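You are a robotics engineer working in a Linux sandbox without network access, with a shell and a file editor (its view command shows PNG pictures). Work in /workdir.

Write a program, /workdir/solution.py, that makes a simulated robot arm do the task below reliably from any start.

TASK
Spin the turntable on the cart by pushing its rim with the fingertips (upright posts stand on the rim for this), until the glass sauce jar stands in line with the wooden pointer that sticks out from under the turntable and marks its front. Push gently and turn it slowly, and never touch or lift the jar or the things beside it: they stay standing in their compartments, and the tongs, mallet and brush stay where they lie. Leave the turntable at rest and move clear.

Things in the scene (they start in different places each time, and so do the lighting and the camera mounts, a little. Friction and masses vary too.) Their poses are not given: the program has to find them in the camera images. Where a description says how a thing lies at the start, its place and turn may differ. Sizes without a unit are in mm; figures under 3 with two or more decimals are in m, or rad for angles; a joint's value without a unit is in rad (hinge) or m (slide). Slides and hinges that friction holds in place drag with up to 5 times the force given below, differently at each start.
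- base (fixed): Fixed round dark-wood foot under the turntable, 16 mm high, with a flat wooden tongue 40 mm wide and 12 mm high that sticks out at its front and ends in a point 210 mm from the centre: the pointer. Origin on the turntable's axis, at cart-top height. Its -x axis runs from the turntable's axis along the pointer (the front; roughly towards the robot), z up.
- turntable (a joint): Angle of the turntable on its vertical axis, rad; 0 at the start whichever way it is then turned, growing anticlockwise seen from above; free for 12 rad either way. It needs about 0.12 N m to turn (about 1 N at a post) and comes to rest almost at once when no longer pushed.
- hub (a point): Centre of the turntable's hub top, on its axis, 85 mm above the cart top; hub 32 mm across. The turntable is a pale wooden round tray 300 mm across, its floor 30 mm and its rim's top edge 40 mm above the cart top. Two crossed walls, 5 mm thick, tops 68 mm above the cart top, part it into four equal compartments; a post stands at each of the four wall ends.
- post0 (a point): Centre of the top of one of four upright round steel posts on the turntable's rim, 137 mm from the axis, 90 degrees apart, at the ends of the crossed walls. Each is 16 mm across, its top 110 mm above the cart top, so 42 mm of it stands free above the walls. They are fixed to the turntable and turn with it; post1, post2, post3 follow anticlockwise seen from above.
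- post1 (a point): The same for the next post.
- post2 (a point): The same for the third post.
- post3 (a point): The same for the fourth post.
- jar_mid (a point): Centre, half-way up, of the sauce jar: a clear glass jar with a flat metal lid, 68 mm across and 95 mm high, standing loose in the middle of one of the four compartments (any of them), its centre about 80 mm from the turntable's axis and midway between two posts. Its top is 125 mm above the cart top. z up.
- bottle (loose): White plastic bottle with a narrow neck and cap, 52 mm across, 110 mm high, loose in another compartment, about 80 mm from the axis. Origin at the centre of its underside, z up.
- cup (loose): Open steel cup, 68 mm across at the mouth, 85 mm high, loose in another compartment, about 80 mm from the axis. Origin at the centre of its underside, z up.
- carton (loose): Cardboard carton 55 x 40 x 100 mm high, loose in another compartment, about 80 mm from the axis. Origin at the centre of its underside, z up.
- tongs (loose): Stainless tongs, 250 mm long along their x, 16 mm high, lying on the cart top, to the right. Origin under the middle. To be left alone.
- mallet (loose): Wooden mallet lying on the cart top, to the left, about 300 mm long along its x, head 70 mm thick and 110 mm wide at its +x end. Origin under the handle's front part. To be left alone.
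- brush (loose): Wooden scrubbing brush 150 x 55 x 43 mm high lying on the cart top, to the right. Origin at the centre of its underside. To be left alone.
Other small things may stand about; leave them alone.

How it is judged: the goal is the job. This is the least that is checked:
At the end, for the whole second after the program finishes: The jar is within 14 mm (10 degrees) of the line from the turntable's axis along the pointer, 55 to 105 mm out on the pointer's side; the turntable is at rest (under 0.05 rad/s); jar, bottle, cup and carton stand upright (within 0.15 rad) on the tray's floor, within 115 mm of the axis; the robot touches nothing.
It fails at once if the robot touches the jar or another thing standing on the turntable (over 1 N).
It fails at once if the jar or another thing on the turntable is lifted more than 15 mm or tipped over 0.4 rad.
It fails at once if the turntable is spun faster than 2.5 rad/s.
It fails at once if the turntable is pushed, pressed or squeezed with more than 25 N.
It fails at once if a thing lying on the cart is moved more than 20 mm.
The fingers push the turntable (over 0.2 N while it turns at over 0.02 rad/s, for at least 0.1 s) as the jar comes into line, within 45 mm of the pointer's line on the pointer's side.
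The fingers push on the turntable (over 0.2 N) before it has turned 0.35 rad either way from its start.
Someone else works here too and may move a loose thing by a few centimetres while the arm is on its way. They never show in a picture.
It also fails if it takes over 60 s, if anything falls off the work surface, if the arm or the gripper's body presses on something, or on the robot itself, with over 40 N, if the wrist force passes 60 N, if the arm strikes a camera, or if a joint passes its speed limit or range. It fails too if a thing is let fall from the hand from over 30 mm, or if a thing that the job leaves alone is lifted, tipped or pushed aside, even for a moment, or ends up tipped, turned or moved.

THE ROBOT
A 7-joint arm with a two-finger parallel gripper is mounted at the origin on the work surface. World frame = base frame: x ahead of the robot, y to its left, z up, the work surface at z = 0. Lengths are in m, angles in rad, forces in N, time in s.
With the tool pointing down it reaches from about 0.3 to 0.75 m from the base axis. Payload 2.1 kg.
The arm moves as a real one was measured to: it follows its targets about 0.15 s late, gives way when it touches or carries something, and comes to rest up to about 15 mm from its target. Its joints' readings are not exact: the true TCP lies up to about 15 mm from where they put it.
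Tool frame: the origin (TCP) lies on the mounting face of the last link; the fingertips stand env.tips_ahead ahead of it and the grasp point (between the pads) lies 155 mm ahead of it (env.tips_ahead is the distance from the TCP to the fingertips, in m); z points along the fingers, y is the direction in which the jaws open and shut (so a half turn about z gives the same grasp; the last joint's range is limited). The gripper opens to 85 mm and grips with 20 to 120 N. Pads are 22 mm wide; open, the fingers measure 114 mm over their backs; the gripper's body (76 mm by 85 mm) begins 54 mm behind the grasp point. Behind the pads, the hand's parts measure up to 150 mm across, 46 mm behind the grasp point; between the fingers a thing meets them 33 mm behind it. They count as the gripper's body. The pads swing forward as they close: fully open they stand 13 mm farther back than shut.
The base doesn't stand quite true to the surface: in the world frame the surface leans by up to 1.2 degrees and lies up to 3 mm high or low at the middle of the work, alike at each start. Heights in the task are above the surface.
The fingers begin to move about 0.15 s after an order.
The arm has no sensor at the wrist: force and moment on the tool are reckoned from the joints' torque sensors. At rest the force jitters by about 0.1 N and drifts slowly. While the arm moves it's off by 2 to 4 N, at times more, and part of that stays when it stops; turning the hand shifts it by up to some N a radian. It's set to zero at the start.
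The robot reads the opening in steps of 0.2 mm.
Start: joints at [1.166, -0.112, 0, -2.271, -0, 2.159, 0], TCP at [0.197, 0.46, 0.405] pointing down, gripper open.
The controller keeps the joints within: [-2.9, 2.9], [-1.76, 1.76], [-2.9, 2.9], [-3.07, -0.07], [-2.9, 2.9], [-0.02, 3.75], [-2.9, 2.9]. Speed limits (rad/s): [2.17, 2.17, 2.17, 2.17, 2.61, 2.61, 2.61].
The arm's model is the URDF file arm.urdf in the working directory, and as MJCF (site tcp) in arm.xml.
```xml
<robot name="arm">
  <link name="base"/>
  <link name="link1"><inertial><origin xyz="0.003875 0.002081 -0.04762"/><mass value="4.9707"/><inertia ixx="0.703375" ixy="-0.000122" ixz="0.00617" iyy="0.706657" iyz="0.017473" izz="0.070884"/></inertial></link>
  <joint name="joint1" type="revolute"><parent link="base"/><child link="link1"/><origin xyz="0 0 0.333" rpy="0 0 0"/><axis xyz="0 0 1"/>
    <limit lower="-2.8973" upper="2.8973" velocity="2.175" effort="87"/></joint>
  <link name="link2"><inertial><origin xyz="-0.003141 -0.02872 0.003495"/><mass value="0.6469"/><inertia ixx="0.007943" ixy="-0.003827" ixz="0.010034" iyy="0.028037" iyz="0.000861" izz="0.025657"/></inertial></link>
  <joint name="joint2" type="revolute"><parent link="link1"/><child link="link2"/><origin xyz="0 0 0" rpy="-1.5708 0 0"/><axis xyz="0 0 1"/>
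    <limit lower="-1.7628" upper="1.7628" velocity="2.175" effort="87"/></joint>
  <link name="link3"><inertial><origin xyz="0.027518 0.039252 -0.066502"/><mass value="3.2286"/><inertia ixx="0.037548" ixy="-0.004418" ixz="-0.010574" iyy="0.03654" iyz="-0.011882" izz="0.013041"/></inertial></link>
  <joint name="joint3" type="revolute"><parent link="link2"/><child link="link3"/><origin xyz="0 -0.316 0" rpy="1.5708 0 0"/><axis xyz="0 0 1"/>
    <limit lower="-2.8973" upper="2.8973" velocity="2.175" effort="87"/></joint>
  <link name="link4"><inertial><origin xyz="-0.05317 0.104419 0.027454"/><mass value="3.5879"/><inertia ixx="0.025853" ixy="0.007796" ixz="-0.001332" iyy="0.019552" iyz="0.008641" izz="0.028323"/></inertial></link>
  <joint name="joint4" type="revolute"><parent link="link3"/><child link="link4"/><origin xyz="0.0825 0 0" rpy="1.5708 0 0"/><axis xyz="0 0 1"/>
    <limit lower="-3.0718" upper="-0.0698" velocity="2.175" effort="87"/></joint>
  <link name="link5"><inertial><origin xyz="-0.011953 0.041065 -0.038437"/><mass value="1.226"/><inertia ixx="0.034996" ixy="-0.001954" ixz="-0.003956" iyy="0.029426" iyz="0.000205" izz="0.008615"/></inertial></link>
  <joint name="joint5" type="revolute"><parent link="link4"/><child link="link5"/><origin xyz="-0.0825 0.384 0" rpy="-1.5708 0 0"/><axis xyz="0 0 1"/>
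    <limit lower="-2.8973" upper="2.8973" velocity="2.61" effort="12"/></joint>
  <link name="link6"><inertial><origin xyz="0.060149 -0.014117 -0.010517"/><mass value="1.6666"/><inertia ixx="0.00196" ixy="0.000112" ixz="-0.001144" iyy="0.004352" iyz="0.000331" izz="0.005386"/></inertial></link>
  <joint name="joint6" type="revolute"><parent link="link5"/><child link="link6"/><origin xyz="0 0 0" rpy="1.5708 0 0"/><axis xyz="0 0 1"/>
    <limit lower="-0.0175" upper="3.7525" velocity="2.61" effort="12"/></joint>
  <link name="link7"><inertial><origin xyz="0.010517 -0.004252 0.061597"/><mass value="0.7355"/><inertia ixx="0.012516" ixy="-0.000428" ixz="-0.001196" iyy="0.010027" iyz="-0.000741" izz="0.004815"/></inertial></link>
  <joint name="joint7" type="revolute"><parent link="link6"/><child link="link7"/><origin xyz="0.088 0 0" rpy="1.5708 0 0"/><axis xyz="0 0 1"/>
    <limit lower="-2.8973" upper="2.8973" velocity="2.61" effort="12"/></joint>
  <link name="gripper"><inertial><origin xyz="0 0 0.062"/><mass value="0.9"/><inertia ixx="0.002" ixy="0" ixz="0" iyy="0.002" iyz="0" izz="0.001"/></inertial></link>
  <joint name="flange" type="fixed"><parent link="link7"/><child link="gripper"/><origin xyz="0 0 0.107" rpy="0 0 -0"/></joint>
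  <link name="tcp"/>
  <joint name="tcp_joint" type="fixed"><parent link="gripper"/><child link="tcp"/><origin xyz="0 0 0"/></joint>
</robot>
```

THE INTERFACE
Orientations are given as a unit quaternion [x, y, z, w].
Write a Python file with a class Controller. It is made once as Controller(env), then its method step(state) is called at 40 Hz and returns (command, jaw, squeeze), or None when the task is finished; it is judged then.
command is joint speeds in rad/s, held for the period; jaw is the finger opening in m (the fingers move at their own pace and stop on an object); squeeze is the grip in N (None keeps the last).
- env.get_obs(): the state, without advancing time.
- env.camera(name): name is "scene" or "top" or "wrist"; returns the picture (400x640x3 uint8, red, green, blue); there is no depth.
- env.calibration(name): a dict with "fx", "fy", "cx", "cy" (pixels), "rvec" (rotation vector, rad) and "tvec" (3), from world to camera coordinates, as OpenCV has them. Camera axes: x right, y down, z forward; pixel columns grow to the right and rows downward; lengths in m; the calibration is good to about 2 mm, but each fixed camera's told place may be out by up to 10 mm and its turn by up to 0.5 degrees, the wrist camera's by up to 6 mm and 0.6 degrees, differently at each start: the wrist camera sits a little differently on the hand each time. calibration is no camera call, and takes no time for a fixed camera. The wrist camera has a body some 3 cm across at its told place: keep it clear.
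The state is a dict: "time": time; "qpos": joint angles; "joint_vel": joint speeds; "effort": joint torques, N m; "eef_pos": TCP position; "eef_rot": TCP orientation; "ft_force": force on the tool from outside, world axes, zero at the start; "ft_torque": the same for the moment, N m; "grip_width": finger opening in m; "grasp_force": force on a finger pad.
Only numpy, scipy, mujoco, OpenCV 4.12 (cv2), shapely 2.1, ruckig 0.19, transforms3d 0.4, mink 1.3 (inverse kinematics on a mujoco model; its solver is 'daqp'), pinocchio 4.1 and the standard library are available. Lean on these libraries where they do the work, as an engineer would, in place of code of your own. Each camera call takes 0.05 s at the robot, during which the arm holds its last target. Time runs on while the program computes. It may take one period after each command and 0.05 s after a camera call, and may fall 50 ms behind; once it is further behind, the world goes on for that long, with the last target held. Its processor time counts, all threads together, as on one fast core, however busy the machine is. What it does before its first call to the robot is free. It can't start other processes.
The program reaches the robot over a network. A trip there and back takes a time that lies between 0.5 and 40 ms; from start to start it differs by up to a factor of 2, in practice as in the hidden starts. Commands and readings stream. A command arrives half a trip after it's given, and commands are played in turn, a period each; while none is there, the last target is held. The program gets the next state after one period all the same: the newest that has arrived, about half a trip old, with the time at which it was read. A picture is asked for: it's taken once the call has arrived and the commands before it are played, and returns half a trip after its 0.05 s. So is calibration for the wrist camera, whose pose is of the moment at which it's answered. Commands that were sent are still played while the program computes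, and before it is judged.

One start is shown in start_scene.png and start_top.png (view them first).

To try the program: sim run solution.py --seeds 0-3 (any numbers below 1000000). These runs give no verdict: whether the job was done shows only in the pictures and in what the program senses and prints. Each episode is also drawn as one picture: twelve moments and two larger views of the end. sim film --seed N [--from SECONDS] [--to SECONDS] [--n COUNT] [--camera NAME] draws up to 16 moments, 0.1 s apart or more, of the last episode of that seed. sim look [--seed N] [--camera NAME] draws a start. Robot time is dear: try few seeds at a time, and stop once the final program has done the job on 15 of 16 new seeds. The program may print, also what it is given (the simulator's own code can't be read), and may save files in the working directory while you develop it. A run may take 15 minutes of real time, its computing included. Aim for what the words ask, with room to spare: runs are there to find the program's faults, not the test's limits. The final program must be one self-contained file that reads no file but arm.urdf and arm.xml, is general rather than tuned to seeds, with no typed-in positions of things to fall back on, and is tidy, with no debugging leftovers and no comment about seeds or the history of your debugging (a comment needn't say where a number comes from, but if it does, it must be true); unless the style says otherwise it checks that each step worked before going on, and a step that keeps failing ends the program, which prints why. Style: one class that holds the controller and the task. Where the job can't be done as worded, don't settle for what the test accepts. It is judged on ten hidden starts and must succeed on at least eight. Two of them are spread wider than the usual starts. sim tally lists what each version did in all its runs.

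View /workdir/start_scene.png

View /workdir/start_top.png

```bash
cd /workdir; ls -la; cat arm.xml; sim --help; nproc; python -V
```

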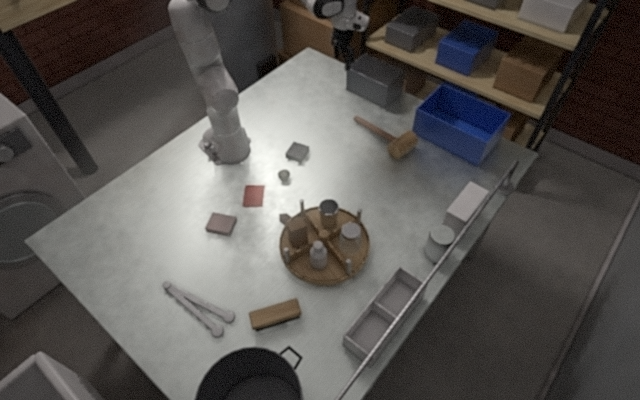

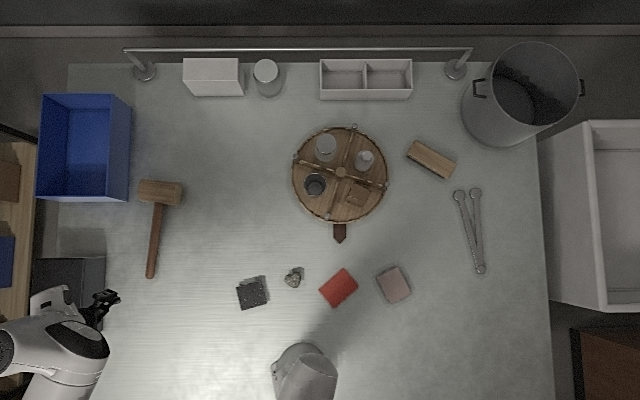

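```text
total 740
drwxr-xr-x  3 agent agent   4096 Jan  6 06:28 .
drwxr-xr-x 23 root  root    4096 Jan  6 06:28 ..
-rw-r--r--  1 agent agent   3558 Jan  1  1970 arm.urdf
-rw-r--r--  1 agent agent   2530 Jan  1  1970 arm.xml
drwxr-xr-x  2 agent agent   4096 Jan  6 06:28 pics
-rw-r--r--  1 agent agent 384568 Jan  1  1970 start_scene.png
-rw-r--r--  1 agent agent 351922 Jan  1  1970 start_top.png
<mujoco model="arm">
  <compiler angle="radian" eulerseq="XYZ"/>
  <worldbody>
    <body name="link1" pos="0 0 0.333" euler="0 0 0">
      <joint name="joint1" axis="0 0 1" range="-2.8973 2.8973" armature="0.135"/>
      <inertial pos="0.003875 0.002081 -0.04762" mass="4.9707" fullinertia="0.703375 0.706657 0.070884 -0.000122 0.00617 0.017473"/>
      <body name="link2" pos="0 0 0" euler="-1.5708 0 0">
        <joint name="joint2" axis="0 0 1" range="-1.7628 1.7628" armature="0.271"/>
        <inertial pos="-0.003141 -0.02872 0.003495" mass="0.6469" fullinertia="0.007943 0.028037 0.025657 -0.003827 0.010034 0.000861"/>
        <body name="link3" pos="0 -0.316 0" euler="1.5708 0 0">
          <joint name="joint3" axis="0 0 1" range="-2.8973 2.8973" armature="0.0984"/>
          <inertial pos="0.027518 0.039252 -0.066502" mass="3.2286" fullinertia="0.037548 0.03654 0.013041 -0.004418 -0.010574 -0.011882"/>
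          <body name="link4" pos="0.0825 0 0" euler="1.5708 0 0">
            <joint name="joint4" axis="0 0 1" range="-3.0718 -0.0698" armature="0.0771"/>
            <inertial pos="-0.05317 0.104419 0.027454" mass="3.5879" fullinertia="0.025853 0.019552 0.028323 0.007796 -0.001332 0.008641"/>
            <body name="link5" pos="-0.0825 0.384 0" euler="-1.5708 0 0">
              <joint name="joint5" axis="0 0 1" range="-2.8973 2.8973" armature="0.0378"/>
              <inertial pos="-0.011953 0.041065 -0.038437" mass="1.226" fullinertia="0.034996 0.029426 0.008615 -0.001954 -0.003956 0.000205"/>
              <body name="link6" pos="0 0 0" euler="1.5708 0 0">
                <joint name="joint6" axis="0 0 1" range="-0.0175 3.7525" armature="0.0402"/>
                <inertial pos="0.060149 -0.014117 -0.010517" mass="1.6666" fullinertia="0.00196 0.004352 0.005386 0.000112 -0.001144 0.000331"/>
                <body name="link7" pos="0.088 0 0" euler="1.5708 0 0">
                  <joint name="joint7" axis="0 0 1" range="-2.8973 2.8973" armature="0.0228"/>
                  <inertial pos="0.010517 -0.004252 0.061597" mass="0.7355" fullinertia="0.012516 0.010027 0.004815 -0.000428 -0.001196 -0.000741"/>
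                  <body name="gripper" pos="0 0 0.107" euler="0 0 -0">
                    <inertial pos="0 0 0.062" mass="0.9" diaginertia="0.002 0.002 0.001"/>
                    <site name="tcp" pos="0 0 0"/>
                  </body>
                </body>
              </body>
            </body>
          </body>
        </body>
      </body>
    </body>
  </worldbody>
</mujoco>usage: sim [-h] {run,look,film,tally} ...

positional arguments:
  {run,look,film,tally}

options:
  -h, --help            show this help message and exit
4
Python 3.13.15
```

```bash
cd /workdir; sim run --help; sim look --help; sim film --help; sim tally; for s in 1 2 3; do sim look --seed $s; done; sim look --seed 1 --camera wrist; ls pics
```

```bash
cd /workdir; python -c "
import cv2,numpy as np
a=cv2.imread('start_top.png')[105:255,265:415];b=cv2.imread('start_scene.png')[165:315,250:400]
cv2.imwrite('/tmp/z.png',cv2.resize(np.hstack([a,b]),None,fx=5,fy=5,interpolation=cv2.INTER_CUBIC))"; pip list 2>/dev/null
```

View /tmp/z.png

```text
usage: sim run [-h] [--seeds SEEDS] [--film] program

positional arguments:
  program

options:
  -h, --help     show this help message and exit
  --seeds SEEDS
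  --film
usage: sim look [-h] [--seed SEED] [--camera CAMERA]

options:
  -h, --help       show this help message and exit
  --seed SEED
  --camera CAMERA
usage: sim film [-h] [--seed SEED] [--from START] [--to STOP] [--n N]
                [--camera CAMERA]

options:
  -h, --help       show this help message and exit
  --seed SEED
  --from START
  --to STOP
  --n N
  --camera CAMERA
no runs yet
picture: /workdir/pics/look_1.png
picture: /workdir/pics/look_2.png
picture: /workdir/pics/look_3.png
picture: /workdir/pics/look_4.png
look_1.png
look_2.png
look_3.png
look_4.png
```

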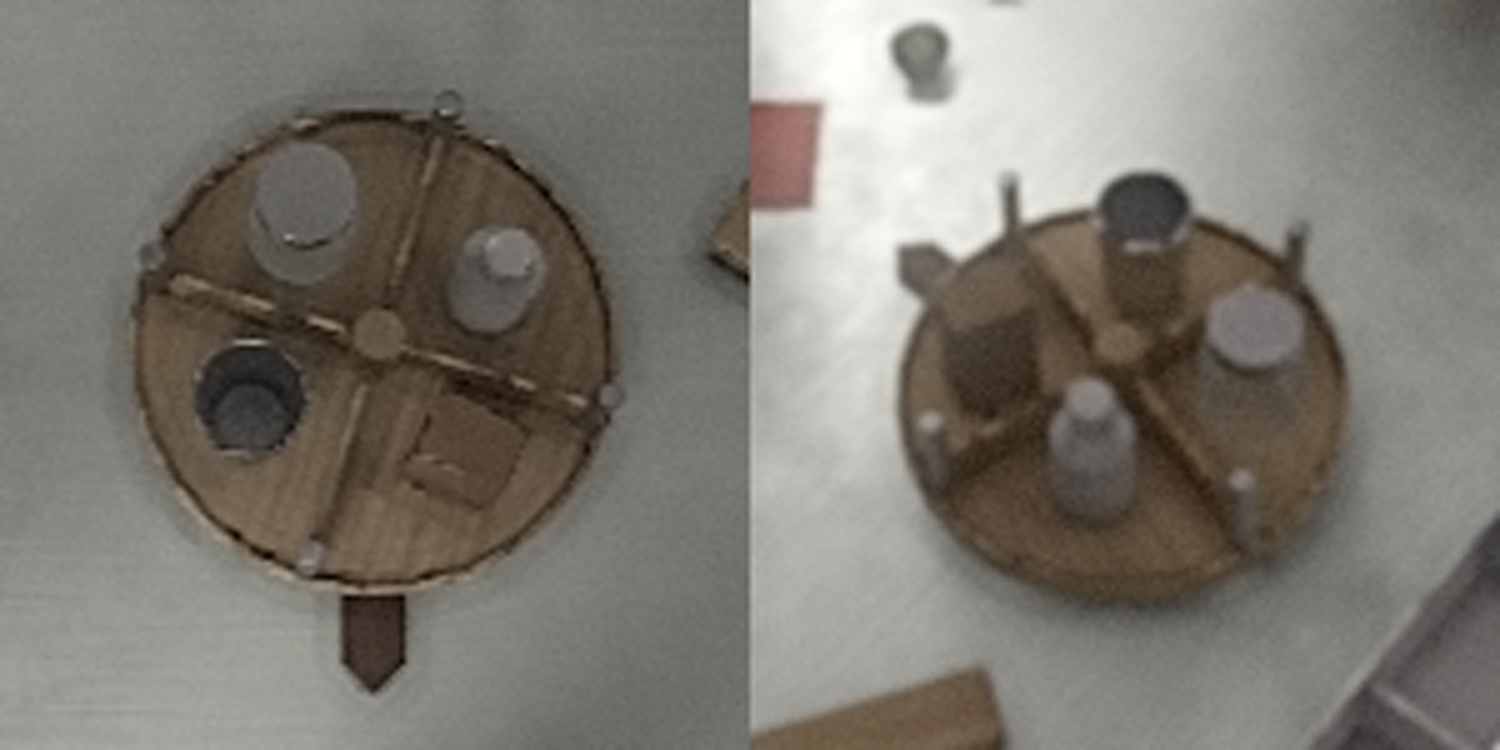

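View /workdir/pics/look_1.png

View /workdir/pics/look_2.png

View /workdir/pics/look_3.png

View /workdir/pics/look_4.png

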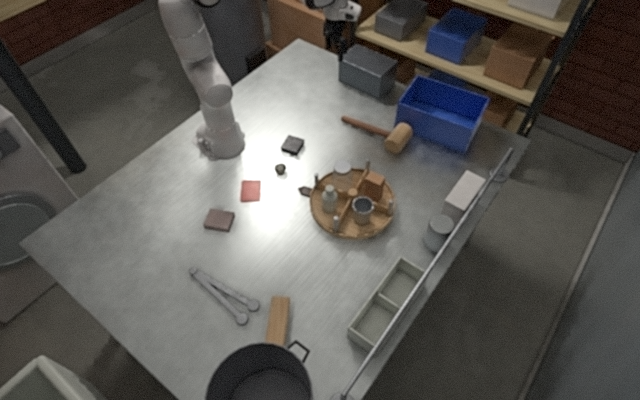

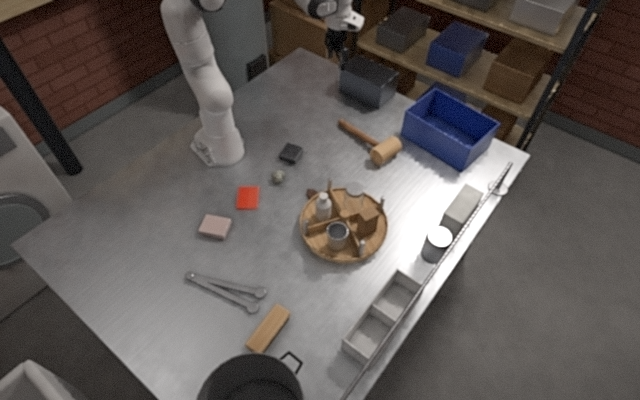

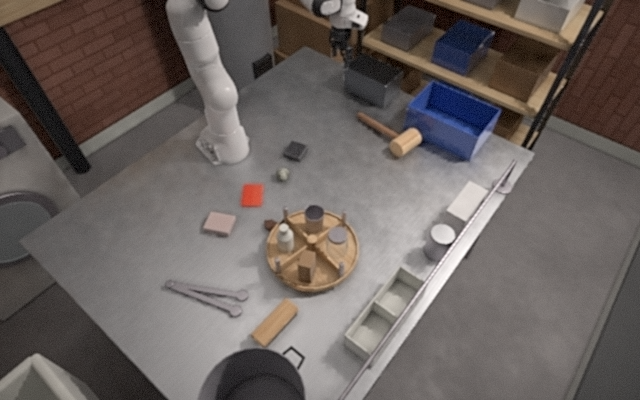

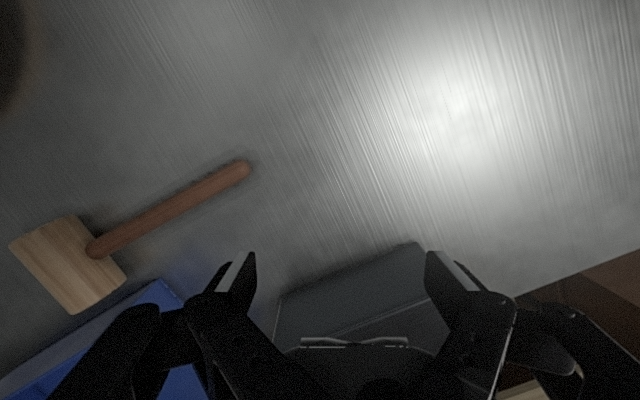

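```bash
mkdir -p /workdir/dev /workdir/data; cd /workdir; cat > dev/probe.py <<'E'
import numpy as np, cv2, mujoco, pickle, time
from scipy.spatial.transform import Rotation as R
DT=0.025
class Controller:
    def __init__(s,env):
        s.env=env; s.m=mujoco.MjModel.from_xml_path('arm.xml'); s.d=mujoco.MjData(s.m)
        s.g=s.run(); s.jaw=0.0; s.rec=[]; s.log=[]
    def fk(s,q):
        s.d.qpos[:]=q; mujoco.mj_kinematics(s.m,s.d); mujoco.mj_comPos(s.m,s.d)
        return s.d.site_xpos[0].copy(), s.d.site_xmat[0].reshape(3,3).copy()
    def ik(s,p,Rm,q):
        q=q.copy()
        for i in range(60):
            a,b=s.fk(q); e=np.r_[p-a,R.from_matrix(Rm@b.T).as_rotvec()]
            if np.linalg.norm(e)<1e-5: break
            J=np.zeros((6,7)); mujoco.mj_jacSite(s.m,s.d,J[:3],J[3:],0); J[:,2]=0
            dq=J.T@np.linalg.solve(J@J.T+1e-4*np.eye(6),e); q+=dq*min(1,0.3/np.abs(dq).max())
        return q
    def go(s,p,yaw,T):
        Rm=R.from_euler('z',yaw).as_matrix()@np.diag([1,-1,-1.])
        q0=s.q.copy(); q1=s.ik(np.array(p),Rm,q0); n=int(T/DT)
        for i in range(1,n+1):
            u=i/n; u=u**3*(10-15*u+6*u*u); q=q0+u*(q1-q0); v=(q-s.q)/DT; s.q=q; yield v
        for i in range(24): yield np.zeros(7)
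    def snap(s,names):
        for n in names:
            im=s.env.camera(n); c=s.env.calibration(n); s.rec.append(dict(name=n,im=im,cal=c,st=s.env.get_obs(),q=s.q.copy()))
    def run(s):
        s.q=np.array(s.st['qpos']); print(s.env.tips_ahead, s.st)
        s.snap(['top','scene','wrist','top'])
        for r in s.rec: print(r['name'],r['cal'])
        yield from s.go([0.45,0,0.45],0,3); s.snap(['wrist','top','scene'])
        yield from s.go([0.55,0,0.45],0,1); s.snap(['wrist'])
        yield from s.go([0.42,0,0.37],0,1.5); s.snap(['wrist','top'])
        yield from s.go([0.55,-0.14,0.37],np.pi/2,2.5); s.snap(['wrist','top'])
        pickle.dump((s.rec,s.log),open('data/p_%d.pkl'%(time.time()*1000),'wb'))
    def step(s,st):
        s.st=st
        try: v=next(s.g)
        except StopIteration: return None
        s.log.append((st,s.q.copy()))
        return v,s.jaw,20
E
time sim run dev/probe.py --seeds 0-1; ls data pics
```

```text
seed 0: ran (12.34 s)
  peaks (forces smoothed over 0.04 s; joint_speed as a share of its limit): {'wrist_N': 1.13, 'joint_speed': 0.52}
  printed:
    0.1734 {'time': 0.0, 'qpos': array([ 1.16598641e+00, -1.10013700e-01,  2.63068815e-05, -2.27061173e+00,
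           -1.60718672e-07,  2.15923015e+00,  2.58195449e-05]), 'joint_vel': array([-0.00127257, -0.00110402, -0.00093933, -0.00056072,  0.00059551,
            0.00266444,  0.00014984]), 'effort': array([ 7.35636426e-02, -2.61266492e+01, -2.38348189e-02,  2.27308838e+01,
            5.83615921e-01,  2.52023396e+00, -5.49049028e-02]), 'eef_pos': array([0.1969769 , 0.45975043, 0.40400956]), 'eef_rot': array([ 8.34818247e-01,  5.50525228e-01, -5.70126395e-04,  3.77803849e-04]), 'ft_force': array([0., 0., 0.]), 'ft_torque': array([-0.00186037, -0.00120336, -0.00279829]), 'grasp_force': 0.0, 'grip_width': 0.085462}
    top {'fx': 395.2142022377675, 'fy': 395.2142022377675, 'cx': 318.8163157083038, 'cy': 199.48353615170902, 'rvec': array([ 2.16857917, -2.14864906,  0.16181008]), 'tvec': array([-0.04408748,  0.50264602,  1.18155677])}
    scene {'fx': 426.56692587898146, 'fy': 426.56692587898146, 'cx': 320.70898878769395, 'cy': 203.36226031874995, 'rvec': array([ 2.36057614,  0.84479852, -0.3000791 ]), 'tvec': array([-0.34645267, -0.20889468,  1.72769661])}
    wrist {'fx': 281.95721765797975, 'fy': 281.95721765797975, 'cx': 322.7785293407617, 'cy': 200.18759297678292, 'rvec': array([-0.61633344, -2.99603342, -0.41423271]), 'tvec': array([ 0.01114619, -0.51470605,  0.24119046])}
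    top {'fx': 395.2142022377675, 'fy': 395.2142022377675, 'cx': 318.8163157083038, 'cy': 199.48353615170902, 'rvec': array([ 2.16857917, -2.14864906,  0.16181008]), 'tvec': array([-0.04408748,  0.50264602,  1.18155677])}
seed 1: ran (12.33 s)
  peaks (forces smoothed over 0.04 s; joint_speed as a share of its limit): {'wrist_N': 1.12, 'joint_speed': 0.52}
  printed:
    0.1734 {'time': 0.0, 'qpos': array([ 1.16600299e+00, -1.09998507e-01,  3.18608839e-06, -2.27062824e+00,
            4.52262574e-06,  2.15927400e+00, -6.94992405e-06]), 'joint_vel': array([-0.00107897, -0.00061233,  0.00158661,  0.00058463,  0.0007617 ,
            0.00165948,  0.00052915]), 'effort': array([ 7.43054575e-02, -2.61211294e+01, -2.11812464e-02,  2.27374546e+01,
            5.88532895e-01,  2.52235395e+00, -5.49913281e-02]), 'eef_pos': array([0.19698047, 0.45975066, 0.40399834]), 'eef_rot': array([ 8.34811708e-01,  5.50535151e-01, -5.66830419e-04,  3.71761691e-04]), 'ft_force': array([0., 0., 0.]), 'ft_torque': array([ 0.00276138, -0.00631792,  0.00186922]), 'grasp_force': 0.0, 'grip_width': 0.085462}
    top {'fx': 395.2142022377675, 'fy': 395.2142022377675, 'cx': 318.8163157083038, 'cy': 199.48353615170902, 'rvec': array([ 2.18529259, -2.14799018,  0.19271158]), 'tvec': array([-0.05288138,  0.49933206,  1.15807984])}
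    scene {'fx': 426.56692587898146, 'fy': 426.56692587898146, 'cx': 320.70898878769395, 'cy': 203.36226031874995, 'rvec': array([ 2.40681826,  0.80757254, -0.29021684]), 'tvec': array([-0.37623985, -0.23114264,  1.69825078])}
    wrist {'fx': 281.95721765797975, 'fy': 281.95721765797975, 'cx': 322.7785293407617, 'cy': 200.18759297678292, 'rvec': array([-0.61633344, -2.99603342, -0.41423271]), 'tvec': array([ 0.01115526, -0.51470378,  0.24118535])}
    top {'fx': 395.2142022377675, 'fy': 395.2142022377675, 'cx': 318.8163157083038, 'cy': 199.48353615170902, 'rvec': array([ 2.18529259, -2.14799018,  0.19271158]), 'tvec': array([-0.05288138,  0.49933206,  1.15807984])}
seed 0 drawn, picture: /workdir/pics/film_2_0.png
seed 1 drawn, picture: /workdir/pics/film_2_1.png
2 run
data:
p_1799217010371.pkl
p_1799217012289.pkl

pics:
film_2_0.png
film_2_1.png
look_1.png
look_2.png
look_3.png
look_4.png

real	0m25.860s
user	0m0.035s
sys	0m0.008s
```

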